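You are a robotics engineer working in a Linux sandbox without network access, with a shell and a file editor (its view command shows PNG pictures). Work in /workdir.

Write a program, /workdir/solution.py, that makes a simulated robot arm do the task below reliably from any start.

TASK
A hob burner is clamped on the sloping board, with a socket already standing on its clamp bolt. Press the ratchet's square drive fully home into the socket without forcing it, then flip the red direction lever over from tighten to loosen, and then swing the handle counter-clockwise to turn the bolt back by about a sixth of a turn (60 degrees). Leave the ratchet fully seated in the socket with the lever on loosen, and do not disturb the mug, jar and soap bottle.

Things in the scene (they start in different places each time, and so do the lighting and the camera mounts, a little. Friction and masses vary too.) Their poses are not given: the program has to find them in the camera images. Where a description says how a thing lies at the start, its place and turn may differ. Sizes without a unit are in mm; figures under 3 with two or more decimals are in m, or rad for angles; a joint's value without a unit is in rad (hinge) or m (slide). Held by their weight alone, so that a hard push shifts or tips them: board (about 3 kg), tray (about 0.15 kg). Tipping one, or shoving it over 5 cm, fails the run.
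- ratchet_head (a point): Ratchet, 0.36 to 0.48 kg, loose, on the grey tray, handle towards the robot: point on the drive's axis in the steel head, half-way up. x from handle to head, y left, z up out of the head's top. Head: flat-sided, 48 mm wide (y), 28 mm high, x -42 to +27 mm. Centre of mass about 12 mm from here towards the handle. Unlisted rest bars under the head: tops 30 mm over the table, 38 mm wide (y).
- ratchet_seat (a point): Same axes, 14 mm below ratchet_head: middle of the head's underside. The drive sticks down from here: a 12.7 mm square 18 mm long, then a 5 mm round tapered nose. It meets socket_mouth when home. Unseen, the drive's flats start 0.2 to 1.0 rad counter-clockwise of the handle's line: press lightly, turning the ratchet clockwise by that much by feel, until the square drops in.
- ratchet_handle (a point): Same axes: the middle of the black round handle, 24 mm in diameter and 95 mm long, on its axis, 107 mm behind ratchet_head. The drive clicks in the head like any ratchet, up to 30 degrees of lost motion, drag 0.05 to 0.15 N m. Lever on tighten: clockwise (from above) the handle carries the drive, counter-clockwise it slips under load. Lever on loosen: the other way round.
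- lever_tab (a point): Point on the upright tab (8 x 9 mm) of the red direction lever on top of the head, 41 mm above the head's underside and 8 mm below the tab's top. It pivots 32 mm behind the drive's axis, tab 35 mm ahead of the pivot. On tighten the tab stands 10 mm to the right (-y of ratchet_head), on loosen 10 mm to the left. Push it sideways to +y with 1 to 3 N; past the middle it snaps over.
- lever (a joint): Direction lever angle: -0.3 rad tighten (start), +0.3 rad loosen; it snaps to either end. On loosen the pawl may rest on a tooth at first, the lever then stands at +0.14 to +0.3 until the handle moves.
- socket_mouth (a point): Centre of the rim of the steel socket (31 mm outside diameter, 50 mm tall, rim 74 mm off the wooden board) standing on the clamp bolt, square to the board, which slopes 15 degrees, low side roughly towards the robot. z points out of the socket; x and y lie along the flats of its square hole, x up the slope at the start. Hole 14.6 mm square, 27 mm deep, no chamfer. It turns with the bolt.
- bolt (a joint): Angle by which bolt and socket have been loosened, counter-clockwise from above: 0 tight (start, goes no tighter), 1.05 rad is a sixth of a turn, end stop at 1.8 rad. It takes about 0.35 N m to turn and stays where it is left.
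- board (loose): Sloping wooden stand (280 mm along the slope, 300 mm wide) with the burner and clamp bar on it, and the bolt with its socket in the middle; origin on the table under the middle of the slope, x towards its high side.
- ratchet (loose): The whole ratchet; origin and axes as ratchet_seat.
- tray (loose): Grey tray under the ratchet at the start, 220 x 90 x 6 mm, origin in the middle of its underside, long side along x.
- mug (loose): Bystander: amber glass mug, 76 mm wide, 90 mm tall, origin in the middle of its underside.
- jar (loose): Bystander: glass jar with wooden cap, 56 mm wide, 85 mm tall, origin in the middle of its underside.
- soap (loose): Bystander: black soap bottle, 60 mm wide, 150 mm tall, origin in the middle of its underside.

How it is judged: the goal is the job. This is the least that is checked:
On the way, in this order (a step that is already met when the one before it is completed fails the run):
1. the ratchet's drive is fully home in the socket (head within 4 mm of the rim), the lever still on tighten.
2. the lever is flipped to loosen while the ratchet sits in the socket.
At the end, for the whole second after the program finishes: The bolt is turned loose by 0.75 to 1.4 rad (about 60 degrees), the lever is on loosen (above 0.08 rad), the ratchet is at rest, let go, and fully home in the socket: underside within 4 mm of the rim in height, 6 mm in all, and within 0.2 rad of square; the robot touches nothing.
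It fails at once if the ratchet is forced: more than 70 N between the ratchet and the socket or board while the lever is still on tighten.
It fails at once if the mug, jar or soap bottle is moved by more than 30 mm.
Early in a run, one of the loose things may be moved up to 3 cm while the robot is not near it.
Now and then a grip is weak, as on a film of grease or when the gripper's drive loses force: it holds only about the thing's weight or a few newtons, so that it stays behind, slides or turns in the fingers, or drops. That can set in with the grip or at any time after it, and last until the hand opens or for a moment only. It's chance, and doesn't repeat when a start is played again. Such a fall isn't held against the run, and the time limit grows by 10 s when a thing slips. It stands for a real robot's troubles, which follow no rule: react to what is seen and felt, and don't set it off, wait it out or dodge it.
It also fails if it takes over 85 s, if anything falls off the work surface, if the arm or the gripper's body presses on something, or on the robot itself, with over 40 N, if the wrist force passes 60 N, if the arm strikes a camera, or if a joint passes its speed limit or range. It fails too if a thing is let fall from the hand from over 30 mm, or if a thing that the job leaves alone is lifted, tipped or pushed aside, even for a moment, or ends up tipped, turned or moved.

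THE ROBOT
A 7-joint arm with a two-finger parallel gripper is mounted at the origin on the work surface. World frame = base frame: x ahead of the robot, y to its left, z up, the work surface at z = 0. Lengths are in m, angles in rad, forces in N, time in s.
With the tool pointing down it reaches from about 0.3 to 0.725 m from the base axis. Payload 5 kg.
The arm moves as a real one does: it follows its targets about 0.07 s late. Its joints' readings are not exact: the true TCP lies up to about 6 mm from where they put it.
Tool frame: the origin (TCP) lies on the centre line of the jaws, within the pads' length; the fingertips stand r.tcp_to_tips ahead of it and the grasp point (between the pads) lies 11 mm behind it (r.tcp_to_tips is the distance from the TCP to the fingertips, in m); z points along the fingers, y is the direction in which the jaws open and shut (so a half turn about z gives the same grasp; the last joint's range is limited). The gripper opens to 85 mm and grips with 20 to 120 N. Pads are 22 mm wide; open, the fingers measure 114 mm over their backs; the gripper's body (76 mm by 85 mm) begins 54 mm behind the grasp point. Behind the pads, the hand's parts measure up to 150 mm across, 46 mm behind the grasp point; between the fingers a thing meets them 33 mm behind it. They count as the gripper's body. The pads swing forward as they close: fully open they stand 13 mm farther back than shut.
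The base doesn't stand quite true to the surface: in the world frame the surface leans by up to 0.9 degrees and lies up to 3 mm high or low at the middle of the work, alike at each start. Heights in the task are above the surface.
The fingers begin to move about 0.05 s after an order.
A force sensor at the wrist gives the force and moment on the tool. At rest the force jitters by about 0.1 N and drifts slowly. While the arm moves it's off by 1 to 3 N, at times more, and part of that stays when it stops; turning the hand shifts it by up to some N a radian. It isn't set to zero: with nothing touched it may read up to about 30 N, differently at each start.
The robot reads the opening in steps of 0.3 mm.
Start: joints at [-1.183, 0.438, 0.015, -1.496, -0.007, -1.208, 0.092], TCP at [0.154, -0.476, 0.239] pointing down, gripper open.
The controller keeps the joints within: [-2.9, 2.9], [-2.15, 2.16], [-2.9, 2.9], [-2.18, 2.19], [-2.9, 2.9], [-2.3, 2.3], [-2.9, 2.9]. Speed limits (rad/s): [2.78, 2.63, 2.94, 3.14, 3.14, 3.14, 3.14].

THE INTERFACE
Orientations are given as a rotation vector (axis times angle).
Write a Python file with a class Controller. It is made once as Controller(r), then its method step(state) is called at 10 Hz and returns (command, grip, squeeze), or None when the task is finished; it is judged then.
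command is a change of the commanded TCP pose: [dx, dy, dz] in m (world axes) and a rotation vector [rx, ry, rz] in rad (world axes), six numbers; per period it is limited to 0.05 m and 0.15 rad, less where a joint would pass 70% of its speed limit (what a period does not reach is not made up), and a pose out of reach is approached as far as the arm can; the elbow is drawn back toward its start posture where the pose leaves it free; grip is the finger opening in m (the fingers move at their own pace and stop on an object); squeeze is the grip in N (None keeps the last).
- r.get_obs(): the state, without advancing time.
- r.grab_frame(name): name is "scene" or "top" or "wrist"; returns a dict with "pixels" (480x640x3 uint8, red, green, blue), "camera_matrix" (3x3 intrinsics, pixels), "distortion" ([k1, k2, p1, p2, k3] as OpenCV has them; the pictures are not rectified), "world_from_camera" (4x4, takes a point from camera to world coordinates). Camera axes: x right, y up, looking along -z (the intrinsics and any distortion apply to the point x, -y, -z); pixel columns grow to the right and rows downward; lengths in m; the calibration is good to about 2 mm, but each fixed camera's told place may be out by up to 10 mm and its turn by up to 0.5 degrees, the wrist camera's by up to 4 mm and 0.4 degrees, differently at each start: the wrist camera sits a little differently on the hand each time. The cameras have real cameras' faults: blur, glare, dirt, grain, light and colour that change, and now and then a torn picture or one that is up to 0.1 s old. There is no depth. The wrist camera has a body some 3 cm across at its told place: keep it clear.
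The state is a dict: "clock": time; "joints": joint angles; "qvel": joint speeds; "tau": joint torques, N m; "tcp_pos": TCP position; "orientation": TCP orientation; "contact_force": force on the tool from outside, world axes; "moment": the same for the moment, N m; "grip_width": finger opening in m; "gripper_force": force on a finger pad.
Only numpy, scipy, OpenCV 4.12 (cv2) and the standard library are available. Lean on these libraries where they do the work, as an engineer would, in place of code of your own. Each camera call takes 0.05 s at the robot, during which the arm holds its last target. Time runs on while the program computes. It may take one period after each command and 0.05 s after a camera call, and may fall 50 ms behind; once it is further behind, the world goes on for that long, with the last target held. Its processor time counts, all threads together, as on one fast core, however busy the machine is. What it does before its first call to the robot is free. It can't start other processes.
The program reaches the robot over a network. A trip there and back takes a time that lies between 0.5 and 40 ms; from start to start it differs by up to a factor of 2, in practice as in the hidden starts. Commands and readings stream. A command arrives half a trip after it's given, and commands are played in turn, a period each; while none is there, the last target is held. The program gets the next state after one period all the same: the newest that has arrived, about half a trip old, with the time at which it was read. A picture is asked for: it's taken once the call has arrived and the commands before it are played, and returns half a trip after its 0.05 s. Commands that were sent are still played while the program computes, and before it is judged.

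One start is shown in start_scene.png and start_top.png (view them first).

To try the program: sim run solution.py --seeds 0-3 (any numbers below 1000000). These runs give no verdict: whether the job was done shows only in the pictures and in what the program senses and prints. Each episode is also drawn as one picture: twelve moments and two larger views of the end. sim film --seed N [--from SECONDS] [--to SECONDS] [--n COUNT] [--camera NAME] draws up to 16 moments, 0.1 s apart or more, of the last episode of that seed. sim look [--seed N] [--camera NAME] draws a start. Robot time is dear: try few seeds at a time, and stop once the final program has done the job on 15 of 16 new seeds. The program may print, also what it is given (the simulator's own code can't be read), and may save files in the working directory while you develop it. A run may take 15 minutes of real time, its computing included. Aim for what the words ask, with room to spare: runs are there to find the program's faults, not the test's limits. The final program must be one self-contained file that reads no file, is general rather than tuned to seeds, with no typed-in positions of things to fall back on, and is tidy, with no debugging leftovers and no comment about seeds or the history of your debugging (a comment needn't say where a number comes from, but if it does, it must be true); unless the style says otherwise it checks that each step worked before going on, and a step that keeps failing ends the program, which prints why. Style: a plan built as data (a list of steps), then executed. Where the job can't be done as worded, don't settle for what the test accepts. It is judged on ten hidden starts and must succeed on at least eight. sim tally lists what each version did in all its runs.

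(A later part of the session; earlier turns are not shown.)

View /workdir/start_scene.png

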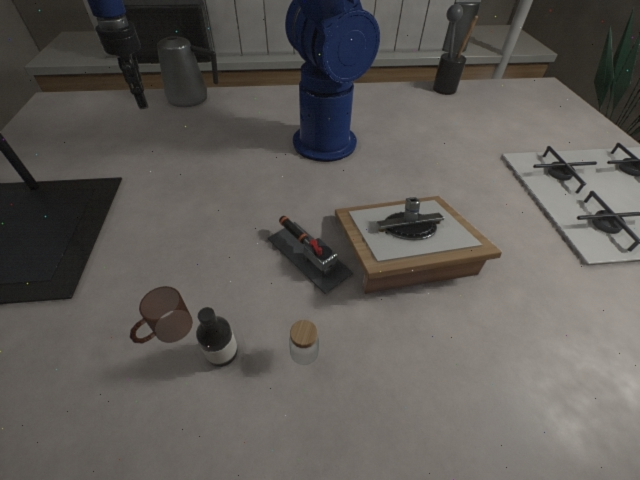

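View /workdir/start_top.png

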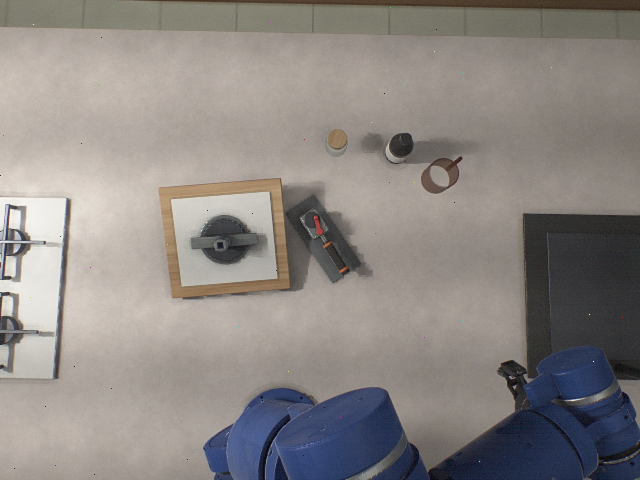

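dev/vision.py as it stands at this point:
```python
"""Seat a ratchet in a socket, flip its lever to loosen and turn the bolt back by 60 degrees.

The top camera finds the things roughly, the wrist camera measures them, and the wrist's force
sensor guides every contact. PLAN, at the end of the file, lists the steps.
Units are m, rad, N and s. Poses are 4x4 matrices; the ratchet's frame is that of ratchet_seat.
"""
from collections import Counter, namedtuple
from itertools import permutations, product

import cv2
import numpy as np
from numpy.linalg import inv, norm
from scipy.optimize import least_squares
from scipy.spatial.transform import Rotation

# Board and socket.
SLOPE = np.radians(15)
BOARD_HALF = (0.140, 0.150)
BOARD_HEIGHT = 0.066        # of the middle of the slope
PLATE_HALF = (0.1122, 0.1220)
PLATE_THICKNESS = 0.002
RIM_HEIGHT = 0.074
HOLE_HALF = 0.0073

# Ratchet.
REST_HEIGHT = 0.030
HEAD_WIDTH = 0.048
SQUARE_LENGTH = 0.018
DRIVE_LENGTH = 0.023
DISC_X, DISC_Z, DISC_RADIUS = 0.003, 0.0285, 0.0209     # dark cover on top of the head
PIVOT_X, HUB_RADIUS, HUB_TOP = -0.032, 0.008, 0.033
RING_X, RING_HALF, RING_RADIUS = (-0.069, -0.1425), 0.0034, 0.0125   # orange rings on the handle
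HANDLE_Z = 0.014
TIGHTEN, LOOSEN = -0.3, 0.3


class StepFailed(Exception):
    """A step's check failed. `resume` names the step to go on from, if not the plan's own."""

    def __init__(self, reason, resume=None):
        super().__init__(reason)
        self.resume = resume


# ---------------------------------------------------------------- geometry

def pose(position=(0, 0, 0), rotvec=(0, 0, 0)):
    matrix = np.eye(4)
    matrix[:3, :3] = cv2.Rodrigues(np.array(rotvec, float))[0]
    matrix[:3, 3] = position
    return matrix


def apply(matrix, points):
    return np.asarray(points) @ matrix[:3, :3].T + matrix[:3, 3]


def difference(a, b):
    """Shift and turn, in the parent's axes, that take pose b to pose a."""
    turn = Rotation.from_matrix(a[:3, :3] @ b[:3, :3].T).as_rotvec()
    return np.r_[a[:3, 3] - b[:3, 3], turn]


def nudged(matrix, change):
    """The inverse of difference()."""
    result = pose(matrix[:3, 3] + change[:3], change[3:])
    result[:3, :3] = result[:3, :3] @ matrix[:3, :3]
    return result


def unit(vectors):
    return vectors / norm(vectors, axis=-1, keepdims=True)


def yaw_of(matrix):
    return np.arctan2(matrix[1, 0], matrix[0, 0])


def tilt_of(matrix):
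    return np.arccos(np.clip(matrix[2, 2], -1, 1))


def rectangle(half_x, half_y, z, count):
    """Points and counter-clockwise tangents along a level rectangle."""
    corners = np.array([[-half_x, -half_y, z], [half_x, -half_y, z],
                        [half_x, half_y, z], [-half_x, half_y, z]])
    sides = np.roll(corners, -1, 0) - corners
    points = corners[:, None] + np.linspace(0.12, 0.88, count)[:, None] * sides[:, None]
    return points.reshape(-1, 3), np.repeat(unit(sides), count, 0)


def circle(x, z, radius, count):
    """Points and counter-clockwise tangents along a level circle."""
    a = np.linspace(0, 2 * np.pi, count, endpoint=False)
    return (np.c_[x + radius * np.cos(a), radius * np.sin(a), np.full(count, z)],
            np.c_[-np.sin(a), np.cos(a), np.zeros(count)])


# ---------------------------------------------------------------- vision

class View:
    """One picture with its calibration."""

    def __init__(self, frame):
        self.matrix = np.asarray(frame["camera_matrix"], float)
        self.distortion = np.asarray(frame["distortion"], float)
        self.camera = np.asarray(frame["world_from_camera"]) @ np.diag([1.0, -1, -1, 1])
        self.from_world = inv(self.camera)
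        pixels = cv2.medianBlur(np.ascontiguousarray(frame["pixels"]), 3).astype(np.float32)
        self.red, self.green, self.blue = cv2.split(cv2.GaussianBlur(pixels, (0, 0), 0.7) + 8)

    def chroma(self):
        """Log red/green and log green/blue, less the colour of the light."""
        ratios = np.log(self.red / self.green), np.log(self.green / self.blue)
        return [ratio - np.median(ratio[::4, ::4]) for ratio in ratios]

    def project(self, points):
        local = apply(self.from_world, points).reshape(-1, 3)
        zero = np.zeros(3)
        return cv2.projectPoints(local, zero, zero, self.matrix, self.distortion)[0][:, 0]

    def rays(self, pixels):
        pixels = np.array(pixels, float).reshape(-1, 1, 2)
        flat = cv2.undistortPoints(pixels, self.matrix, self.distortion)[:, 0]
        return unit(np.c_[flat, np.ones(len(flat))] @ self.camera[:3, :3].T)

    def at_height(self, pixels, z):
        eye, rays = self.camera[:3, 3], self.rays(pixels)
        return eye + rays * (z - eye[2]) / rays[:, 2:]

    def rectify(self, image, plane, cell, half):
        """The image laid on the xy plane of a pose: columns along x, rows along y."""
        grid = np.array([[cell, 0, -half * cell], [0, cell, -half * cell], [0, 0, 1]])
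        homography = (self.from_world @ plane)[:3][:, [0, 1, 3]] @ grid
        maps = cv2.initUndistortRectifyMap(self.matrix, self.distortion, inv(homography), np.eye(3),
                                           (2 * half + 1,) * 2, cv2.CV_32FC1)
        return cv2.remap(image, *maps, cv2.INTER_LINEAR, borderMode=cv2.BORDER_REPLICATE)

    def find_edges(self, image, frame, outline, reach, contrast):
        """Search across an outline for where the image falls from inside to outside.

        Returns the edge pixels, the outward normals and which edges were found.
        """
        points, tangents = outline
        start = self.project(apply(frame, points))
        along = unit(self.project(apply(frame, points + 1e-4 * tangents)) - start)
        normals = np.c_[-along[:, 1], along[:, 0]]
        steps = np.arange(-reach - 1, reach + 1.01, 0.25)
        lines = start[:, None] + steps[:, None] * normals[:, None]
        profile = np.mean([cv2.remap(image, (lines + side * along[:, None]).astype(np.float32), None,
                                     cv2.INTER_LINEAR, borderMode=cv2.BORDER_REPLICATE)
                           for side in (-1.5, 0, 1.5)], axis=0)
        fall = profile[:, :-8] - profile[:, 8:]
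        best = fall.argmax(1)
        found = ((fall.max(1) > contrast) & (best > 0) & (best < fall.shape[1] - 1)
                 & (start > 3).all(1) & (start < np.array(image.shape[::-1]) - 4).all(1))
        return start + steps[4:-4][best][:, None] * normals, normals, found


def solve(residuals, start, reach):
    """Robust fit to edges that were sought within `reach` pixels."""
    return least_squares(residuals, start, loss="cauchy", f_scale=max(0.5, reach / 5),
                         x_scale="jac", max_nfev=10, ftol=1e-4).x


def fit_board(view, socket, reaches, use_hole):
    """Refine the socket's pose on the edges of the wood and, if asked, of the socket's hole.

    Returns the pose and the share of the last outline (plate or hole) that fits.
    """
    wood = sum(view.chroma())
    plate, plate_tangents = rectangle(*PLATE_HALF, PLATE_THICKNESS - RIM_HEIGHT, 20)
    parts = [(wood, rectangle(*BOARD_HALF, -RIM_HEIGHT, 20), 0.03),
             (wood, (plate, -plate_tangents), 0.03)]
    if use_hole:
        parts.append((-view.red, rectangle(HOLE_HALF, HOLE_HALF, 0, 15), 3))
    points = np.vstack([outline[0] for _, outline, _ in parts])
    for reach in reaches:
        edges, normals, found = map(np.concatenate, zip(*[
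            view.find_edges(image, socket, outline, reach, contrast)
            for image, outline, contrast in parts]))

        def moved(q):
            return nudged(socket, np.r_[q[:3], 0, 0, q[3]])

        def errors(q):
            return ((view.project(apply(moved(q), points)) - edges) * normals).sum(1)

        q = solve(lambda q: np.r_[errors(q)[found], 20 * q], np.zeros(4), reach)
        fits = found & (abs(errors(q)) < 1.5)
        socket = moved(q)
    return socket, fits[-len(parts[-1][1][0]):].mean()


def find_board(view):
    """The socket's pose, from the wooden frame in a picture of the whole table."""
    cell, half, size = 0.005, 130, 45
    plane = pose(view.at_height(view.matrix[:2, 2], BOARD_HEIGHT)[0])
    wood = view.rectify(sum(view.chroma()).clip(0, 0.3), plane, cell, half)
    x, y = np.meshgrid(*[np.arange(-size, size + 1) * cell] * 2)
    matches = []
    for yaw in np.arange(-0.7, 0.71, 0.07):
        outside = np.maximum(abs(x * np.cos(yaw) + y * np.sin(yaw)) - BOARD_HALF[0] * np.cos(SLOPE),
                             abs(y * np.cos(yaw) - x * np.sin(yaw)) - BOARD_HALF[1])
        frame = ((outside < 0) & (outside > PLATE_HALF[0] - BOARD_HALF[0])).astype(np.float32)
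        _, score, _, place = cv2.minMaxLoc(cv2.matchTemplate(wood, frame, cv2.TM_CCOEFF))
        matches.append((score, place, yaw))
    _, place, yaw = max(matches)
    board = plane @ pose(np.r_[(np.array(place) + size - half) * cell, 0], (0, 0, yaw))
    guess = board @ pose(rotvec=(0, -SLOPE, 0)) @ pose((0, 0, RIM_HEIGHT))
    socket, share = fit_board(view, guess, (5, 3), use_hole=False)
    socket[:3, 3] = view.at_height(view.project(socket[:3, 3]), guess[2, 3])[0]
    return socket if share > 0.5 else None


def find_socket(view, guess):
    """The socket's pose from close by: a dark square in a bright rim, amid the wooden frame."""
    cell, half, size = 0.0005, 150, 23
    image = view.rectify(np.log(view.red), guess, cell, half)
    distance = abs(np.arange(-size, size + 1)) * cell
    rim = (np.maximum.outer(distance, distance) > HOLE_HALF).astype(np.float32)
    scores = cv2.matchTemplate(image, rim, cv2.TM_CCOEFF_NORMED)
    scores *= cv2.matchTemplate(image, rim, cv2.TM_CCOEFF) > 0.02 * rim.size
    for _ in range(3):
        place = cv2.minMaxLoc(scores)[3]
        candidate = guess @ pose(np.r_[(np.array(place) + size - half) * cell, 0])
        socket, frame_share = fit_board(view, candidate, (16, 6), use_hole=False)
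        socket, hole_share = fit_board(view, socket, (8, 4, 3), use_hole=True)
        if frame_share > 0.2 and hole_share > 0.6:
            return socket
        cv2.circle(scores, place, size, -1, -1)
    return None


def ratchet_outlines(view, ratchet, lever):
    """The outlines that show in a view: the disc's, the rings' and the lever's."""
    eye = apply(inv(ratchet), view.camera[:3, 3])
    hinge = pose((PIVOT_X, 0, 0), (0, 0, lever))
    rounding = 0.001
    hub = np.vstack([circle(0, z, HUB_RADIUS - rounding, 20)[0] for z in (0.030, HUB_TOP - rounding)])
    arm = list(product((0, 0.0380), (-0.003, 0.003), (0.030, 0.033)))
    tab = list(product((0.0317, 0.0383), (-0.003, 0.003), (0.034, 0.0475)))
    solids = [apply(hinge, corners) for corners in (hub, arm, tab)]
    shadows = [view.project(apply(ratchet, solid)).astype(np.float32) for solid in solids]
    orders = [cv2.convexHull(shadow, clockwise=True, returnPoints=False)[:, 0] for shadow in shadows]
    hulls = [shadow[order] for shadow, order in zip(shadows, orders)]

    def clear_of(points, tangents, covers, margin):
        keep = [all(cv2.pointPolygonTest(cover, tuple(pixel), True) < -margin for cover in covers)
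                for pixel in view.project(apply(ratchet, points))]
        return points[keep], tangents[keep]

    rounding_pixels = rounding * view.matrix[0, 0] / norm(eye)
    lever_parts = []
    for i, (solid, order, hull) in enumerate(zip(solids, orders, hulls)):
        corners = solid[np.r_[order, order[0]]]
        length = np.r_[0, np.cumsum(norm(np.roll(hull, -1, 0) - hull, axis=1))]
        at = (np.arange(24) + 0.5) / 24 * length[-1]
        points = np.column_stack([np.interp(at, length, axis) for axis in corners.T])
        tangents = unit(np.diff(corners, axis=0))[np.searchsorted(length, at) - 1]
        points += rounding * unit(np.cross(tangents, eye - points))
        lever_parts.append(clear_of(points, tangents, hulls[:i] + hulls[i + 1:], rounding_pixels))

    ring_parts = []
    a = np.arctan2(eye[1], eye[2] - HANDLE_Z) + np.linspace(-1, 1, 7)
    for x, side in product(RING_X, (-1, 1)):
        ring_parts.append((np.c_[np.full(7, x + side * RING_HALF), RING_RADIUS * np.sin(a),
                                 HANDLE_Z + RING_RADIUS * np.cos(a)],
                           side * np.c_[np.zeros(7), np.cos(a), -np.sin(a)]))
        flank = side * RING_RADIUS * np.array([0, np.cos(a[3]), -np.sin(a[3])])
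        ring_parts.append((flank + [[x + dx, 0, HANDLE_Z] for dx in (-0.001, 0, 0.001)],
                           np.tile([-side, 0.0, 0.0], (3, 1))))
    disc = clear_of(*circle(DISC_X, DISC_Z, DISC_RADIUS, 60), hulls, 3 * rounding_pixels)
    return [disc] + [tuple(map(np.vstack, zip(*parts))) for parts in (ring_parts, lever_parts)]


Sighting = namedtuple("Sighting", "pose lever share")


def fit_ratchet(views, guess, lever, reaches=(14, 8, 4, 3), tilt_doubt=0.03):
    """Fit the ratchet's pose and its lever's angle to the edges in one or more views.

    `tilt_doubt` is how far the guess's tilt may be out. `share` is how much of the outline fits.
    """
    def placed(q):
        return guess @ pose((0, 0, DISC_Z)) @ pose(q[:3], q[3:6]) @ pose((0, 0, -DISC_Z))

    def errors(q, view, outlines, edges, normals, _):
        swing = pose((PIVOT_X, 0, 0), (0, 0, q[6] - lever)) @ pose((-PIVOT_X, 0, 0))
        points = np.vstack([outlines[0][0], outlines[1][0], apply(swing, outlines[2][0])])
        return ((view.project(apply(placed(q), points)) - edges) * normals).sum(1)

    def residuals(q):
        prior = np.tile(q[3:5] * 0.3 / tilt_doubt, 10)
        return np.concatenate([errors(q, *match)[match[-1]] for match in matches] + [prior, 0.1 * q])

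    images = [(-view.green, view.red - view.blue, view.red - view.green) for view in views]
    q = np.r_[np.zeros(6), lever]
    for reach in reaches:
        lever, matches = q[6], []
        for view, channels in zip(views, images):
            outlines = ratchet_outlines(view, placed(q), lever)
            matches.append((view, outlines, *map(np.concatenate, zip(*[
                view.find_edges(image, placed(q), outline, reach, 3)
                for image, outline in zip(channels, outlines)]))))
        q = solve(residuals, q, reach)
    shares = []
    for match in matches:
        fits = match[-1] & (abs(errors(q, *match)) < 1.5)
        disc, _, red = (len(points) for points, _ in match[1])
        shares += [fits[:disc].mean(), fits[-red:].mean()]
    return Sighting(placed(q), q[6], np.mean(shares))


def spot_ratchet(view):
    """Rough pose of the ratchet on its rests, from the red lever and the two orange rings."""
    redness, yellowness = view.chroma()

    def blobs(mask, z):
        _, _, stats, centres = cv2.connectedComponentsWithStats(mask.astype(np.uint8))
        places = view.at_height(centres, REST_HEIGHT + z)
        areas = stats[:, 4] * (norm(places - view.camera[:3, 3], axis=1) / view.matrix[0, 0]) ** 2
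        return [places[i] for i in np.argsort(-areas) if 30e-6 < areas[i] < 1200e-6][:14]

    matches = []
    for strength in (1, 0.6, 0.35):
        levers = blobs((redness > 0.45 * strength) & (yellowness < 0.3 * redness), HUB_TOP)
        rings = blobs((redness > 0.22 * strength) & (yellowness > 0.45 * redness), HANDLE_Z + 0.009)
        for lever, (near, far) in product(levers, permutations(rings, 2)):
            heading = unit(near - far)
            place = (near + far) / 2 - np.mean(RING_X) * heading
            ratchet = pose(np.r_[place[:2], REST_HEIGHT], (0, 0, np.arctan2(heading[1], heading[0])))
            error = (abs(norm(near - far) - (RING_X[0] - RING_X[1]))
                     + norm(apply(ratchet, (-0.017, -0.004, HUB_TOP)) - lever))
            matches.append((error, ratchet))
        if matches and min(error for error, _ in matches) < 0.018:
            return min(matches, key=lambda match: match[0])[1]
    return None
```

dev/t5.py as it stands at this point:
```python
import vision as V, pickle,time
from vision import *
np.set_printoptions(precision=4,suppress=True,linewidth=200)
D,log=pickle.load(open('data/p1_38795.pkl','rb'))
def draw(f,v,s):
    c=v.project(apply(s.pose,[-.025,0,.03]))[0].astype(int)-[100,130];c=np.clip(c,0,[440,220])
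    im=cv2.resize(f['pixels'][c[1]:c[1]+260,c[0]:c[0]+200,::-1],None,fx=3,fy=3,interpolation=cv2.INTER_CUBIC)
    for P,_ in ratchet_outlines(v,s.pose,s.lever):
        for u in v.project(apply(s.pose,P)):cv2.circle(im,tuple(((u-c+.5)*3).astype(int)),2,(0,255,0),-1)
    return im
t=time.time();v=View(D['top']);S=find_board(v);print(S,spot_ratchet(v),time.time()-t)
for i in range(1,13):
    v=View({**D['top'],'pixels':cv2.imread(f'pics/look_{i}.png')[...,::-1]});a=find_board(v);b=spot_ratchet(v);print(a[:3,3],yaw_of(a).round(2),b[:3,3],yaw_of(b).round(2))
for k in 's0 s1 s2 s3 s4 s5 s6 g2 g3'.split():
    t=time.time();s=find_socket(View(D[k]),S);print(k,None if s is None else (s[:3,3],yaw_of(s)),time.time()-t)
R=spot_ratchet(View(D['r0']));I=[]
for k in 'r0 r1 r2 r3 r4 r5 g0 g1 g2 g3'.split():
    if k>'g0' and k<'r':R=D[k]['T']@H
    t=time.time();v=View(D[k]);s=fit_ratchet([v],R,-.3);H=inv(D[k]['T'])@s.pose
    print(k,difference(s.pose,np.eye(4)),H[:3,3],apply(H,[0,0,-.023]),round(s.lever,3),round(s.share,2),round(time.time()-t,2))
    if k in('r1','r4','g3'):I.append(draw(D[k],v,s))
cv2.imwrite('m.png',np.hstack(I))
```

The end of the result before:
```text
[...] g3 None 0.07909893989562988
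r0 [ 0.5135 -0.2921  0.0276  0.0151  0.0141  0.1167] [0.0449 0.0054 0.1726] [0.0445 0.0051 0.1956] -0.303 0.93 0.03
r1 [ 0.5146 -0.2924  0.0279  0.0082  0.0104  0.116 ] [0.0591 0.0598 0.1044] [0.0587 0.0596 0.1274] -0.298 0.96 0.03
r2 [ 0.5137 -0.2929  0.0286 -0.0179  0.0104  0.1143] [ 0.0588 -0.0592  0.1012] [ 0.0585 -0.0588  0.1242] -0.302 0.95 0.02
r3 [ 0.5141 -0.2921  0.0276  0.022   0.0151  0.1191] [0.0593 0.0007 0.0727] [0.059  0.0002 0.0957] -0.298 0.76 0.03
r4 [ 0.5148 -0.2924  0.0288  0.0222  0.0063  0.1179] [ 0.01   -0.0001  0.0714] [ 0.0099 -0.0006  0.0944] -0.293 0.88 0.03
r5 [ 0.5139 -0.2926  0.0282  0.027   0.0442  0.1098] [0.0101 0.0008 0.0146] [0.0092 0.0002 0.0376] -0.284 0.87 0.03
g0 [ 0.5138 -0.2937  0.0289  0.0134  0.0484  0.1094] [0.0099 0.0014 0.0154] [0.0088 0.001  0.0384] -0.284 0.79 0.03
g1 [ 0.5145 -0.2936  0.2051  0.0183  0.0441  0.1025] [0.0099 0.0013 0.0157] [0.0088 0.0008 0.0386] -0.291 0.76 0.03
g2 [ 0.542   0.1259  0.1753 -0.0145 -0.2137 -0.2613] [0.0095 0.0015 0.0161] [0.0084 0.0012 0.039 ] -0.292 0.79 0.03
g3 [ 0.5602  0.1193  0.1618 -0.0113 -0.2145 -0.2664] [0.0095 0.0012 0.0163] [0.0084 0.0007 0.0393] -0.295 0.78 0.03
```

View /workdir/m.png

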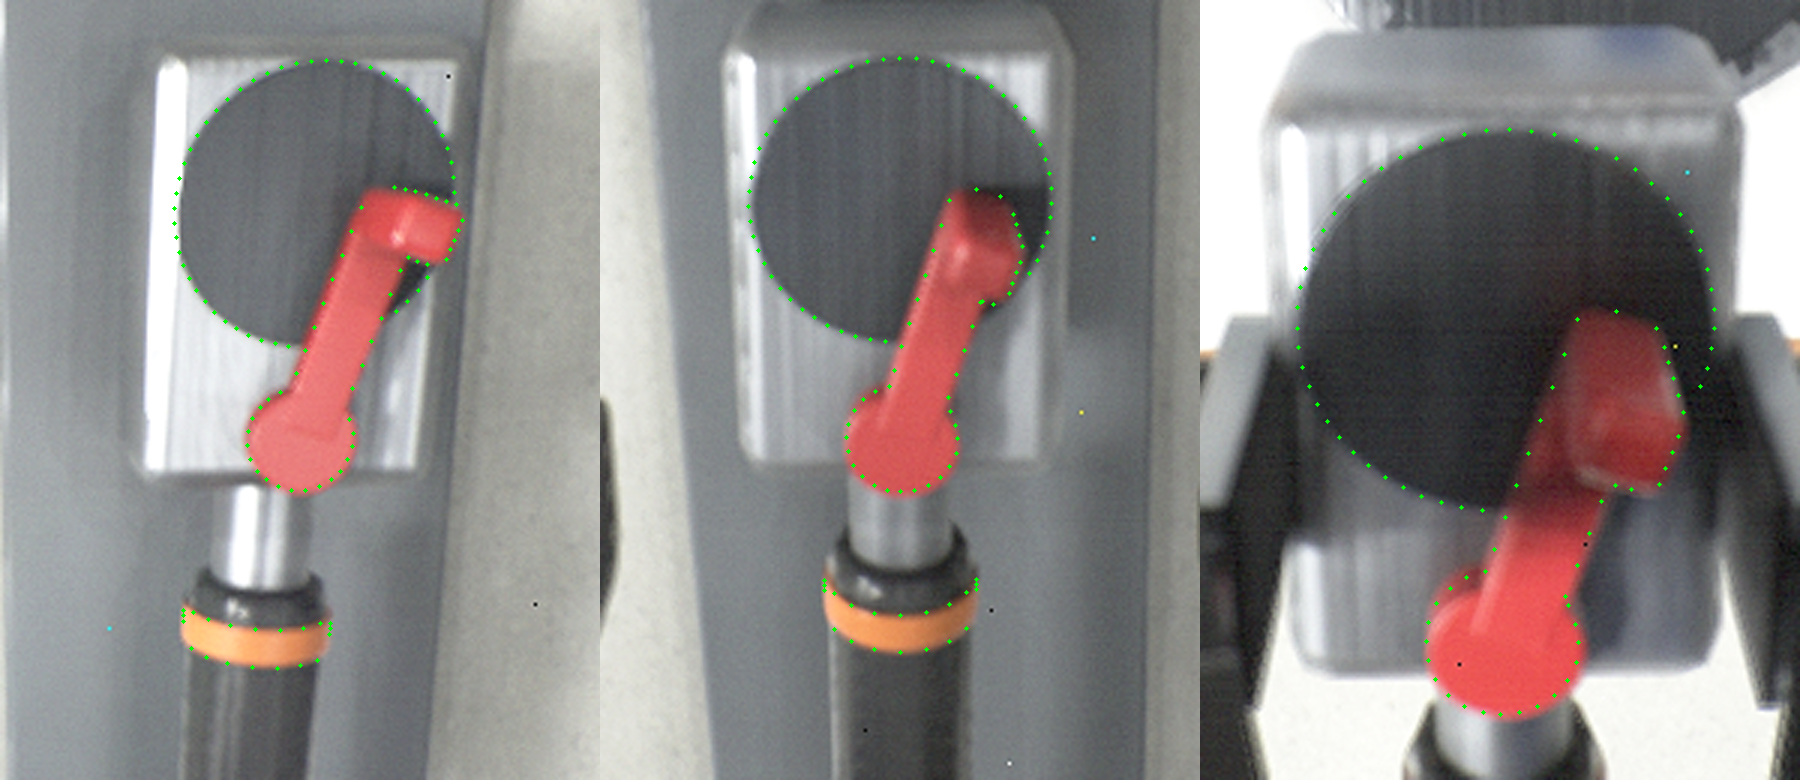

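```bash
cd /workdir; python3 - <<'E'
s=open('dev/vision.py').read()
a=s.index("    for reach in reaches:\n        edges, normals, found");b=s.index("def find_board")
s=s[:a]+'''
    def errors(q):
        return ((view.project(apply(nudged(socket, q), points)) - edges) * normals).sum(1)

    tilt_weight = 100 if use_hole else 3000
    weights = np.array([20, 20, 20, tilt_weight, tilt_weight, 1])
    q = np.zeros(6)
    for reach in reaches:
        edges, normals, found = map(np.concatenate, zip(*[
            view.find_edges(image, nudged(socket, q), outline, reach, contrast)
            for image, outline, contrast in parts]))
        q = solve(lambda q: errors(q)[found], q, weights, reach)
    fits = found & (abs(errors(q)) < 1.5)
    return nudged(socket, q), fits[-len(parts[-1][1][0]):].mean()


'''+s[b:]
a=s.index("def solve");b=s.index("def fit_board")
s=s[:a]+'''def solve(errors, start, weights, reach):
    """Robust fit to edges sought within `reach` pixels; `weights` draw the unknowns to zero."""
    scale = max(0.5, reach / 5)

    def residuals(q):
        e = errors(q) / scale
        return np.r_[scale * np.sign(e) * np.sqrt(np.log1p(e * e)), weights * q]

    return least_squares(residuals, start, x_scale=0.01, max_nfev=15, ftol=1e-4).x


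'''+s[b:]
s=s.replace('''    def residuals(q):
        prior = np.tile(q[3:5] * 0.3 / tilt_doubt, 10)
        return np.concatenate([errors(q, *match)[match[-1]] for match in matches] + [prior, 0.1 * q])
''','''    def all_errors(q):
        return np.concatenate([errors(q, *match)[match[-1]] for match in matches])
''').replace("q = solve(residuals, q, reach)","q = solve(all_errors, q, np.array([20, 20, 20, 1 / tilt_doubt, 1 / tilt_doubt, 1, 0.1]), reach)")
s=s.replace("HUB_TOP - rounding)])","G[0] - rounding)])").replace("circle(0, z, HUB_RADIUS - rounding","circle(0, z, G[7] - rounding").replace("product((0, 0.0380), (-0.003, 0.003), (0.030, 0.033))","product((0, G[1]), (-G[6], G[6]), (G[8], G[2]))").replace("product((0.0317, 0.0383), (-0.003, 0.003), (0.034, 0.0475))","product((G[3], G[4]), (-G[9], G[9]), (0.034, G[5]))")
s+="G=np.array([33,38,33,31.7,38.3,47.5,3,8,30,3])*1e-3\n"
open('dev/vision.py','w').write(s)
E
cat > dev/t6.py <<'E'
import vision as V, pickle,time
from vision import *
np.set_printoptions(precision=2,suppress=True,linewidth=200)
D,log=pickle.load(open('data/p1_38795.pkl','rb'))
R=fit_ratchet([View(D[k]) for k in('r0','r1','r2','r3')],spot_ratchet(View(D['r0'])),-.3).pose;print(difference(R,np.eye(4))*1e3)
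H=inv(D['g0']['T'])@R
Vs=[]
for k in 'r1 r2 r3 r4 r5 g0 g2'.split():
    v=View(D[k]);Vs.append((v,fit_ratchet([v],R if k[0]=='r' else D[k]['T']@H,-.3,tilt_doubt=.001)))
def cost():
    c=[]
    for v,s in Vs:
        o=ratchet_outlines(v,s.pose,s.lever)[2];e,n,f=v.find_edges(v.red-v.green,s.pose,o,4,3)
        c.append(np.log1p(((v.project(apply(s.pose,o[0]))-e)*n).sum(1)**2).mean())
    return np.mean(c)
b=cost();print(b)
for it in range(10):
    for i in range(10):
        for d in(-1,1):
            V.G[i]+=d*2.5e-4;c=cost()
            if c<b:b=c
            else:V.G[i]-=d*2.5e-4
    Vs=[(v,fit_ratchet([v],s.pose,s.lever,(3,),tilt_doubt=.001)) for v,s in Vs];b=cost()
    print(b,V.G*1e3)
for v,s in Vs:print(difference(fit_ratchet([v],s.pose,-.3,tilt_doubt=.1).pose,s.pose)*1e3)
E
python3 dev/t6.py; python3 dev/t5.py | tail -19
```

```text
[ 514.17 -292.05   28.74   20.01    7.95  117.78]
0.7957353538783599
0.4873393432533758 [33.25 37.75 33.25 31.95 38.05 47.5   3.25  8.25 30.    3.  ]
0.3947394392928267 [33.5  37.75 33.5  32.2  37.8  47.5   3.25  8.25 29.75  3.  ]
0.3712298623239941 [33.75 37.75 33.5  32.2  37.8  47.5   3.25  8.25 29.75  3.  ]
0.3479892209575559 [34.   37.5  33.5  32.2  37.8  47.25  3.25  8.25 29.5   3.  ]
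0.3491439732235966 [34.   37.5  33.5  32.2  37.8  47.25  3.25  8.25 29.25  3.  ]
0.3475811927110077 [34.   37.75 33.5  32.2  37.8  47.5   3.25  8.25 29.25  3.  ]
0.3512973225074126 [34.   37.75 33.25 32.2  37.8  47.5   3.25  8.25 29.25  3.  ]
0.34930663987116617 [34.   37.75 33.25 32.2  37.8  47.5   3.25  8.25 29.25  3.  ]
0.35357553805584313 [34.   37.5  33.25 32.2  37.8  47.5   3.25  8.25 29.25  3.  ]
0.3442086866846548 [34.   37.5  33.5  32.2  37.8  47.5   3.25  8.25 29.25  3.  ]
[-0.1  -0.31 -0.37 -6.81  3.33 -1.8 ]
[ -0.25  -0.09  -0.79 -11.92   6.51   1.91]
[-0.22  0.04 -0.47  1.7   5.25  0.64]
[-0.19  0.26 -0.22  9.85  3.92  0.75]
[-0.58  0.19 -0.46  7.98 11.74 -1.91]
[-0.43  0.21 -0.29  7.31  8.55 -1.27]
[-0.35 -0.14 -0.36 -6.77  9.85 -1.05]
s0 (array([0.6009, 0.0886, 0.1334]), np.float64(-0.24371274169769053)) 0.03196072578430176
s1 (array([0.6008, 0.0882, 0.1346]), np.float64(-0.2417951360327739)) 0.02774667739868164
s2 (array([0.5997, 0.0881, 0.1341]), np.float64(-0.2411591728741622)) 0.03179216384887695
s3 (array([0.6008, 0.0872, 0.1358]), np.float64(-0.24278079941861017)) 0.03920578956604004
s4 (array([0.6   , 0.0892, 0.1347]), np.float64(-0.24151008549258665)) 0.029763221740722656
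s5 (array([0.6015, 0.0913, 0.1348]), np.float64(-0.24157093716491185)) 0.029561281204223633
s6 (array([0.6017, 0.0857, 0.1345]), np.float64(-0.2431572626673399)) 0.030481576919555664
g2 (array([0.6011, 0.0878, 0.135 ]), np.float64(-0.24333656157734182)) 0.035776615142822266
g3 (array([0.6008, 0.0882, 0.1348]), np.float64(-0.24239983712091992)) 0.030105113983154297
r0 [ 0.5135 -0.2922  0.0277  0.0147  0.0134  0.1167] [0.0449 0.0054 0.1725] [0.0446 0.0051 0.1955] -0.301 0.93 0.03
r1 [ 0.5146 -0.2924  0.0279  0.0075  0.0109  0.1157] [0.0591 0.0599 0.1045] [0.0587 0.0596 0.1275] -0.301 0.94 0.03
r2 [ 0.5137 -0.2929  0.0285 -0.0157  0.0114  0.1148] [ 0.0588 -0.0593  0.1013] [ 0.0585 -0.059   0.1243] -0.3 0.94 0.03
r3 [ 0.5141 -0.2923  0.0276  0.0145  0.0147  0.1181] [0.0593 0.0009 0.0727] [0.059  0.0005 0.0957] -0.301 0.81 0.03
r4 [ 0.5148 -0.2925  0.0287  0.0186  0.0068  0.1174] [0.01   0.     0.0714] [ 0.0099 -0.0004  0.0944] -0.296 0.87 0.03
r5 [ 0.5139 -0.2927  0.0283  0.0252  0.0444  0.1115] [0.0101 0.0009 0.0146] [0.0092 0.0003 0.0375] -0.283 0.88 0.04
g0 [ 0.5139 -0.2937  0.029   0.014   0.0463  0.109 ] [0.01   0.0013 0.0154] [0.009  0.001  0.0384] -0.285 0.8 0.04
g1 [ 0.5145 -0.2937  0.2051  0.0148  0.0437  0.1037] [0.0099 0.0014 0.0156] [0.0089 0.001  0.0386] -0.293 0.76 0.03
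g2 [ 0.5421  0.1261  0.175  -0.0082 -0.2155 -0.2657] [0.0095 0.0012 0.0163] [0.0083 0.0008 0.0393] -0.29 0.71 0.04
g3 [ 0.5603  0.1194  0.1617 -0.01   -0.2162 -0.2665] [0.0095 0.0011 0.0164] [0.0085 0.0006 0.0393] -0.299 0.81 0.04
```

```bash
cd /workdir; python3 - <<'E'
s=open('dev/vision.py').read()
s=s.replace("G[0] - rounding","HUB_TOP - rounding").replace("G[7] - rounding","HUB_RADIUS - rounding").replace("product((0, G[1]), (-G[6], G[6]), (G[8], G[2]))","product((0, 0.0376), (-0.0032, 0.0032), (0.0293, 0.0335))").replace("product((G[3], G[4]), (-G[9], G[9]), (0.034, G[5]))","product((0.0322, 0.0378), (-0.003, 0.003), (0.034, 0.0475))").replace("-0.032, 0.008, 0.033","-0.032, 0.0082, 0.034")
s=s[:s.index("G=np.array")].replace("BOARD_HEIGHT = 0.066 ","BOARD_HEIGHT = 0.064 ")
open('dev/vision.py','w').write(s)
E
cat > dev/control.py <<'E'

# ---------------------------------------------------------------- arm

DOWN = pose(rotvec=(np.pi, 0, 0))   # the tool over a thing, the wrist camera on its +x side
PERIOD = 0.1


class Arm:
    """Motion and sensing. The generators set `target` and yield once per control period."""

    def __init__(self, robot, state):
        self.robot = robot
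        self.sense(state)
        self.target = self.sent = self.tool
        self.opening, self.squeeze = 0.085, 40.0
        self.mount = inv(self.tool) @ robot.grab_frame("wrist")["world_from_camera"]
        self.mount_error = np.zeros(3)
        self.zero = np.zeros(6)

    def sense(self, state):
        self.state = state
        self.tool = pose(state["tcp_pos"], state["orientation"])
        self.wrench = np.r_[state["contact_force"], state["moment"]]

    def command(self):
        change = difference(self.target, self.sent)
        self.sent = self.target
        return change, self.opening, self.squeeze

    def look(self):
        """A wrist view and the tool's pose when it was taken."""
        frame = self.robot.grab_frame("wrist")
        tool = frame["world_from_camera"] @ inv(self.mount)
        camera = tool @ pose(-self.mount_error) @ self.mount
        return View({**frame, "world_from_camera": camera}), tool

    def load(self, frame):
        """Force and moment since the last tare, in a frame's axes."""
        return (self.wrench - self.zero).reshape(2, 3) @ frame[:3, :3]

    def wait(self, seconds):
        for _ in range(round(seconds / PERIOD)):
            yield

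    def tare(self):
        readings = []
        for _ in range(4):
            yield
            readings.append(self.wrench)
        self.zero = np.mean(readings, axis=0)

    def move(self, goal, speed=0.25, turn_speed=0.85):
        """Straight move with a smooth start and stop; the speeds are averages."""
        start = self.target
        change = difference(goal, start)
        periods = int(max(norm(change[:3]) / speed, norm(change[3:]) / turn_speed) / PERIOD) + 4
        for i in range(1, periods + 1):
            self.target = nudged(start, change * (1 - np.cos(np.pi * i / periods)) / 2)
            yield

    def settle(self, goal, tolerance=0.0007):
        """Trim the target until the joints, which stick a little, have the tool at the goal."""
        yield from self.wait(0.3)
        good = 0
        for _ in range(12):
            error = difference(goal, self.tool)[:3]
            good = good + 1 if norm(error) < tolerance else 0
            if good == 2:
                break
            self.target = pose(np.clip(0.2 * error, -0.0005, 0.0005)) @ self.target
            yield


# ---------------------------------------------------------------- the job

GRASP = pose((-0.009, 0, 0.013)) @ DOWN     # the tool on the head, over the centre of mass
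OPEN = HEAD_WIDTH + 0.014
CARRY_HEIGHT = 0.19


class Job:
    def __init__(self, robot, arm):
        self.robot, self.arm = robot, arm
        self.socket = self.ratchet = self.held = None
        self.lever = TIGHTEN
        self.turned = 0.0

    def survey(self):
        view = View(self.robot.grab_frame("top"))
        self.socket, self.ratchet = find_board(view), spot_ratchet(view)
        yield
        if self.socket is None or self.ratchet is None:
            raise StepFailed("the top camera does not show the board and the ratchet")

    def sight_socket(self):
        for _ in range(3):
            view, tool = self.arm.look()
            socket = find_socket(view, self.socket)
            yield
            if socket is not None:
                self.socket = socket
                return tool
        raise StepFailed("the wrist camera does not show the socket")

    def calibrate(self):
        arm, seen = self.arm, []
        for yaw in (-0.9, 0.6):
            yield from arm.move(self.socket @ pose(rotvec=(0, 0, yaw)) @ pose((-0.045, 0, 0.065)) @ DOWN)
            yield from arm.wait(0.5)
            tool = yield from self.sight_socket()
            seen.append(np.c_[tool[:3, :2], self.socket[:3, 3]])
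        change = seen[1] - seen[0]
        error = np.linalg.lstsq(change[:, :2], change[:, 2], rcond=None)[0]
        print('cal', error * 1e3, self.socket[:3, 3])
        if norm(error) > 0.008:
            raise StepFailed("two views of the socket disagree")
        arm.mount_error[:2] += error
        self.socket = pose(-tool[:3, :2] @ error) @ self.socket

    def inspect(self):
        arm = self.arm
        yield from arm.move(self.ratchet @ pose((-0.06, 0, 0.15)) @ DOWN)
        yield from arm.wait(0.4)
        view, _ = arm.look()
        s = fit_ratchet([view], spot_ratchet(view), self.lever)
        print('insp', difference(s.pose, np.eye(4)), s[1:])
        self.ratchet = s.pose

    def measure(self, doubt=0.005):
        view, tool = self.arm.look()
        s = fit_ratchet([view], self.ratchet if self.held is None else tool @ self.held, self.lever, tilt_doubt=doubt)
        self.ratchet = s.pose
        if self.held is not None:
            self.held = inv(tool) @ s.pose
        print('meas', round(self.arm.state['clock'],1), difference(DOWN@inv(tool) @ s.pose, np.eye(4))*1e3, difference(inv(self.socket) @ s.pose, np.eye(4))*1e3, np.array(s[1:]))

    def grasp(self):
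        arm = self.arm
        arm.opening = OPEN
        yield from arm.move(self.ratchet @ pose((0, 0, 0.045)) @ GRASP)
        yield from arm.wait(0.3)
        self.measure()
        yield from self.take()

    def take(self):
        arm = self.arm
        yield from arm.move(self.ratchet @ GRASP, 0.1)
        yield from arm.settle(self.ratchet @ GRASP, 0.001)
        arm.opening, arm.squeeze = 0.03, 30
        yield from arm.wait(0.4)
        arm.squeeze = 90
        yield from arm.wait(0.3)
        self.held = inv(arm.tool) @ self.ratchet
        self.measure()

    def lift(self):
        arm = self.arm
        yield from arm.move(pose((0, 0, CARRY_HEIGHT - REST_HEIGHT)) @ arm.target, 0.2)
        yield from arm.move(self.socket @ pose((-0.055, 0, 0.04)) @ inv(self.held))
        yield from arm.wait(0.5)
        yield from self.sight_socket()
        self.measure()

    def insert(self):
        arm = self.arm
        self.place = np.array([0, 0, 0.028, 0.])
        G = lambda: self.socket @ pose(self.place[:3], (0, 0, self.place[3])) @ inv(self.held)
        yield from arm.move(G(), 0.08)
        yield from arm.settle(G(), 0.0005)
        self.place[:3] = (inv(self.socket) @ arm.target @ self.held)[:3, 3]
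        yield from arm.tare()
        def comply(press, dyaw, dxy=0):
            f, m = arm.load(self.socket)
            self.place[2] += np.clip((f[2] - press) * 0.0001, -0.001, 0.001) if f[2] < 2 else np.clip((f[2] - press) * 0.00003, -0.001, 0.001)
            self.place[:2] += np.clip((f[:2] - np.clip(f[:2], -3, 3)) * 0.00004, -0.0005, 0.0005) + dxy
            self.place[3] += dyaw
            arm.target = G()
            return (inv(self.socket) @ arm.tool @ self.held)[2, 3], f
        for i in range(30):
            comply(7, 0); yield
        for d in [(1, 0), (-1, 0), (-1, 0), (1, 0), (0, 1), (0, -1), (0, -1), (0, 1)]:
            for i in range(5):
                comply(7, 0, np.array(d) * 0.0005); yield
        for i in range(70):
            z, f = comply(7, -0.025); yield
            if z < 0.013: break
        for i in range(30):
            comply(9, 0); yield
        self.measure(.03)
        arm.opening = OPEN
        yield from arm.wait(0.6)
        self.held = None
        self.measure(.03)
        R = self.ratchet
        yield from arm.move(R @ pose((0.002, 0, 0.041)) @ DOWN, 0.06)
        yield from arm.move(R @ pose((0.002, 0.012, 0.041)) @ DOWN, 0.06)
        yield from arm.tare()
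        self.measure(.03)
        yield from arm.move(R @ pose((0.002, 0.032, 0.041)) @ DOWN, 0.01)
        yield from arm.wait(0.3)
        yield from arm.move(R @ pose((0.002, 0, 0.045)) @ DOWN, 0.06)
        yield from arm.wait(0.3)
        self.lever = .25
        self.measure(.03)
        yield from arm.tare()
        yield from self.take()
        P = inv(self.socket) @ arm.target @ self.held
        self.place = np.r_[P[:3, 3], yaw_of(P)]
        for i in range(45):
            comply(6, 0.03); yield
        self.measure(.03)
        arm.opening = OPEN
        yield from arm.wait(0.6)
        self.held = None
        yield from arm.move(arm.target @ pose((0, 0, -0.06)), 0.1)
        self.measure(.03)


PLAN = [Job.survey, Job.calibrate, Job.inspect, Job.grasp, Job.lift, Job.insert]


class Controller:
    def __init__(self, r):
        cv2.setNumThreads(1)
        self.arm = Arm(r, r.get_obs())
        self.job = Job(r, self.arm)
        self.execution = self.execute()

    def execute(self):
        for step in PLAN:
            yield from step(self.job)

    def step(self, state):
        self.arm.sense(state)
        for _ in self.execution:
            return self.arm.command()
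        return None
E
cat > dev/wrap.py <<'E'

import pickle, traceback
np.set_printoptions(precision=2,suppress=True,linewidth=200)
_C=Controller
class _R:
    def __init__(s,r): s.r=r;s.F=[];s.t=0;s.tcp_to_tips=r.tcp_to_tips;s.c=None
    def get_obs(s): return s.r.get_obs()
    def grab_frame(s,n):
        f=s.r.grab_frame(n);j=getattr(s.c,'job',None)
        s.F.append({**f,'name':n,'t':s.t,'ctx':None if j is None else (j.socket,j.ratchet,j.held,j.lever,s.c.arm.mount,s.c.arm.mount_error.copy())});return f
class Controller(_C):
    def __init__(s,r):
        s.rr=_R(r);s.rr.c=s;s.log=[];super().__init__(s.rr)
    def dump(s):
        key='%05d'%(s.rr.F[1]['world_from_camera'][0,3]*1e5)
        pickle.dump((s.rr.F,s.log),open('data/r_%s.pkl'%key,'wb'));return key
    def step(s,st):
        s.rr.t=st['clock']
        try: o=super().step(st)
        except Exception: print(traceback.format_exc());o=None
        s.log.append((st,s.arm.target,s.job.socket,s.job.held,s.arm.zero))
        if o is None: print('log',s.dump())
        return o
E
cat > dev/lg.py <<'E'
import sys,pickle
from vision import *
F,log=pickle.load(open('data/r_%s.pkl'%sys.argv[1],'rb'));a,b=map(float,sys.argv[2:4]);k=int(sys.argv[4]) if len(sys.argv)>4 else 1
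fm=lambda v,n=1:' '.join('%5.*f'%(n,x) for x in v)
for st,tg,S,H,z in log[::k]:
    if a<=st['clock']<=b:
        H=pose(rotvec=(np.pi,0,0)) if H is None else H
        P=inv(S)@pose(st['tcp_pos'],st['orientation'])@H;C=inv(S)@tg@H;w=(np.r_[st['contact_force'],st['moment']]-z).reshape(2,3)@S[:3,:3]
        print('%.1f'%st['clock'],'c',fm(C[:3,3]*1e3),'p',fm(P[:3,3]*1e3),'%.2f'%yaw_of(P),'F',fm(w[0]),'M',fm(w[1],2),'g %.1f %.0f'%(st['grip_width']*1e3,st['gripper_force']))
E
cat > dev/b.sh <<'E'
cat dev/vision.py dev/control.py > solution.py; cat solution.py dev/wrap.py > dev/run.py
E
sh dev/b.sh; sim run dev/run.py --seeds 1
```

```text
seed 1: ran (50.85 s)
  peaks (forces smoothed over 0.04 s; joint_speed as a share of its limit): {'wrist_N': 51.16, 'joint_speed': 0.64}
  printed:
    cal [-1.59 -3.86] [0.67 0.22 0.13]
    insp [ 0.51 -0.36  0.03  0.02  0.02 -0.09] (np.float64(-0.29475362845507), np.float64(1.0))
    meas 11.5 [ 10.98   0.23 -54.75  -1.15 -10.48   5.06] [-303.5  -526.13  -29.52  -24.11  256.13 -312.21] [-0.3   0.96]
    meas 13.5 [  9.76  -1.25 -12.46   1.97  -1.37  -0.47] [-303.31 -528.19  -29.65  -22.43  254.75 -313.14] [-0.3   0.84]
    meas 17.9 [  9.58  -1.3  -13.     3.6   -0.94  -0.64] [-54.9   -0.79  39.32  -0.06   1.48  -1.65] [-0.3   0.76]
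    meas 33.9 [ 10.3   -0.87 -12.46  24.25 -16.92  -1.04] [    2.79     0.92     3.56    10.85   -26.97 -1000.12] [-0.29  0.76]
    meas 34.5 [ -2.    -0.03 -26.31  36.11   4.5  122.88] [  -3.72   11.68   -4.42   31.75  -12.31 -876.46] [-0.4  0.3]
    meas 36.1 [   7.07  -14.29  -32.03   15.7  -183.93   96.2 ] [  -0.24    3.11    4.12  -34.96 -191.1  -780.32] [-0.3   0.84]
    meas 40.1 [   7.01   -2.84  -35.83   -0.22 -210.99   61.86] [  -0.17    2.32    5.35  -61.58 -210.69 -814.93] [0.25 0.84]
    meas 43.4 [ 13.16  -1.47 -11.36  -0.6   -1.56   1.6 ] [  -0.2     1.55    6.35  -62.18 -210.04 -809.21] [0.24 0.69]
    meas 47.9 [ 12.95  -2.11 -11.71 -25.16   1.38  10.69] [  1.32  -1.58   3.8   -7.08 -73.5  517.2 ] [0.24 0.86]
    meas 49.5 [  4.58  -1.67 -70.96 -36.97 -49.67 -21.62] [  -3.91   -2.6     4.26    2.   -121.39  496.99] [0.25 0.6 ]
    log 36564
seed 1 drawn, picture: /workdir/pics/film_3_1.png
1 run
```

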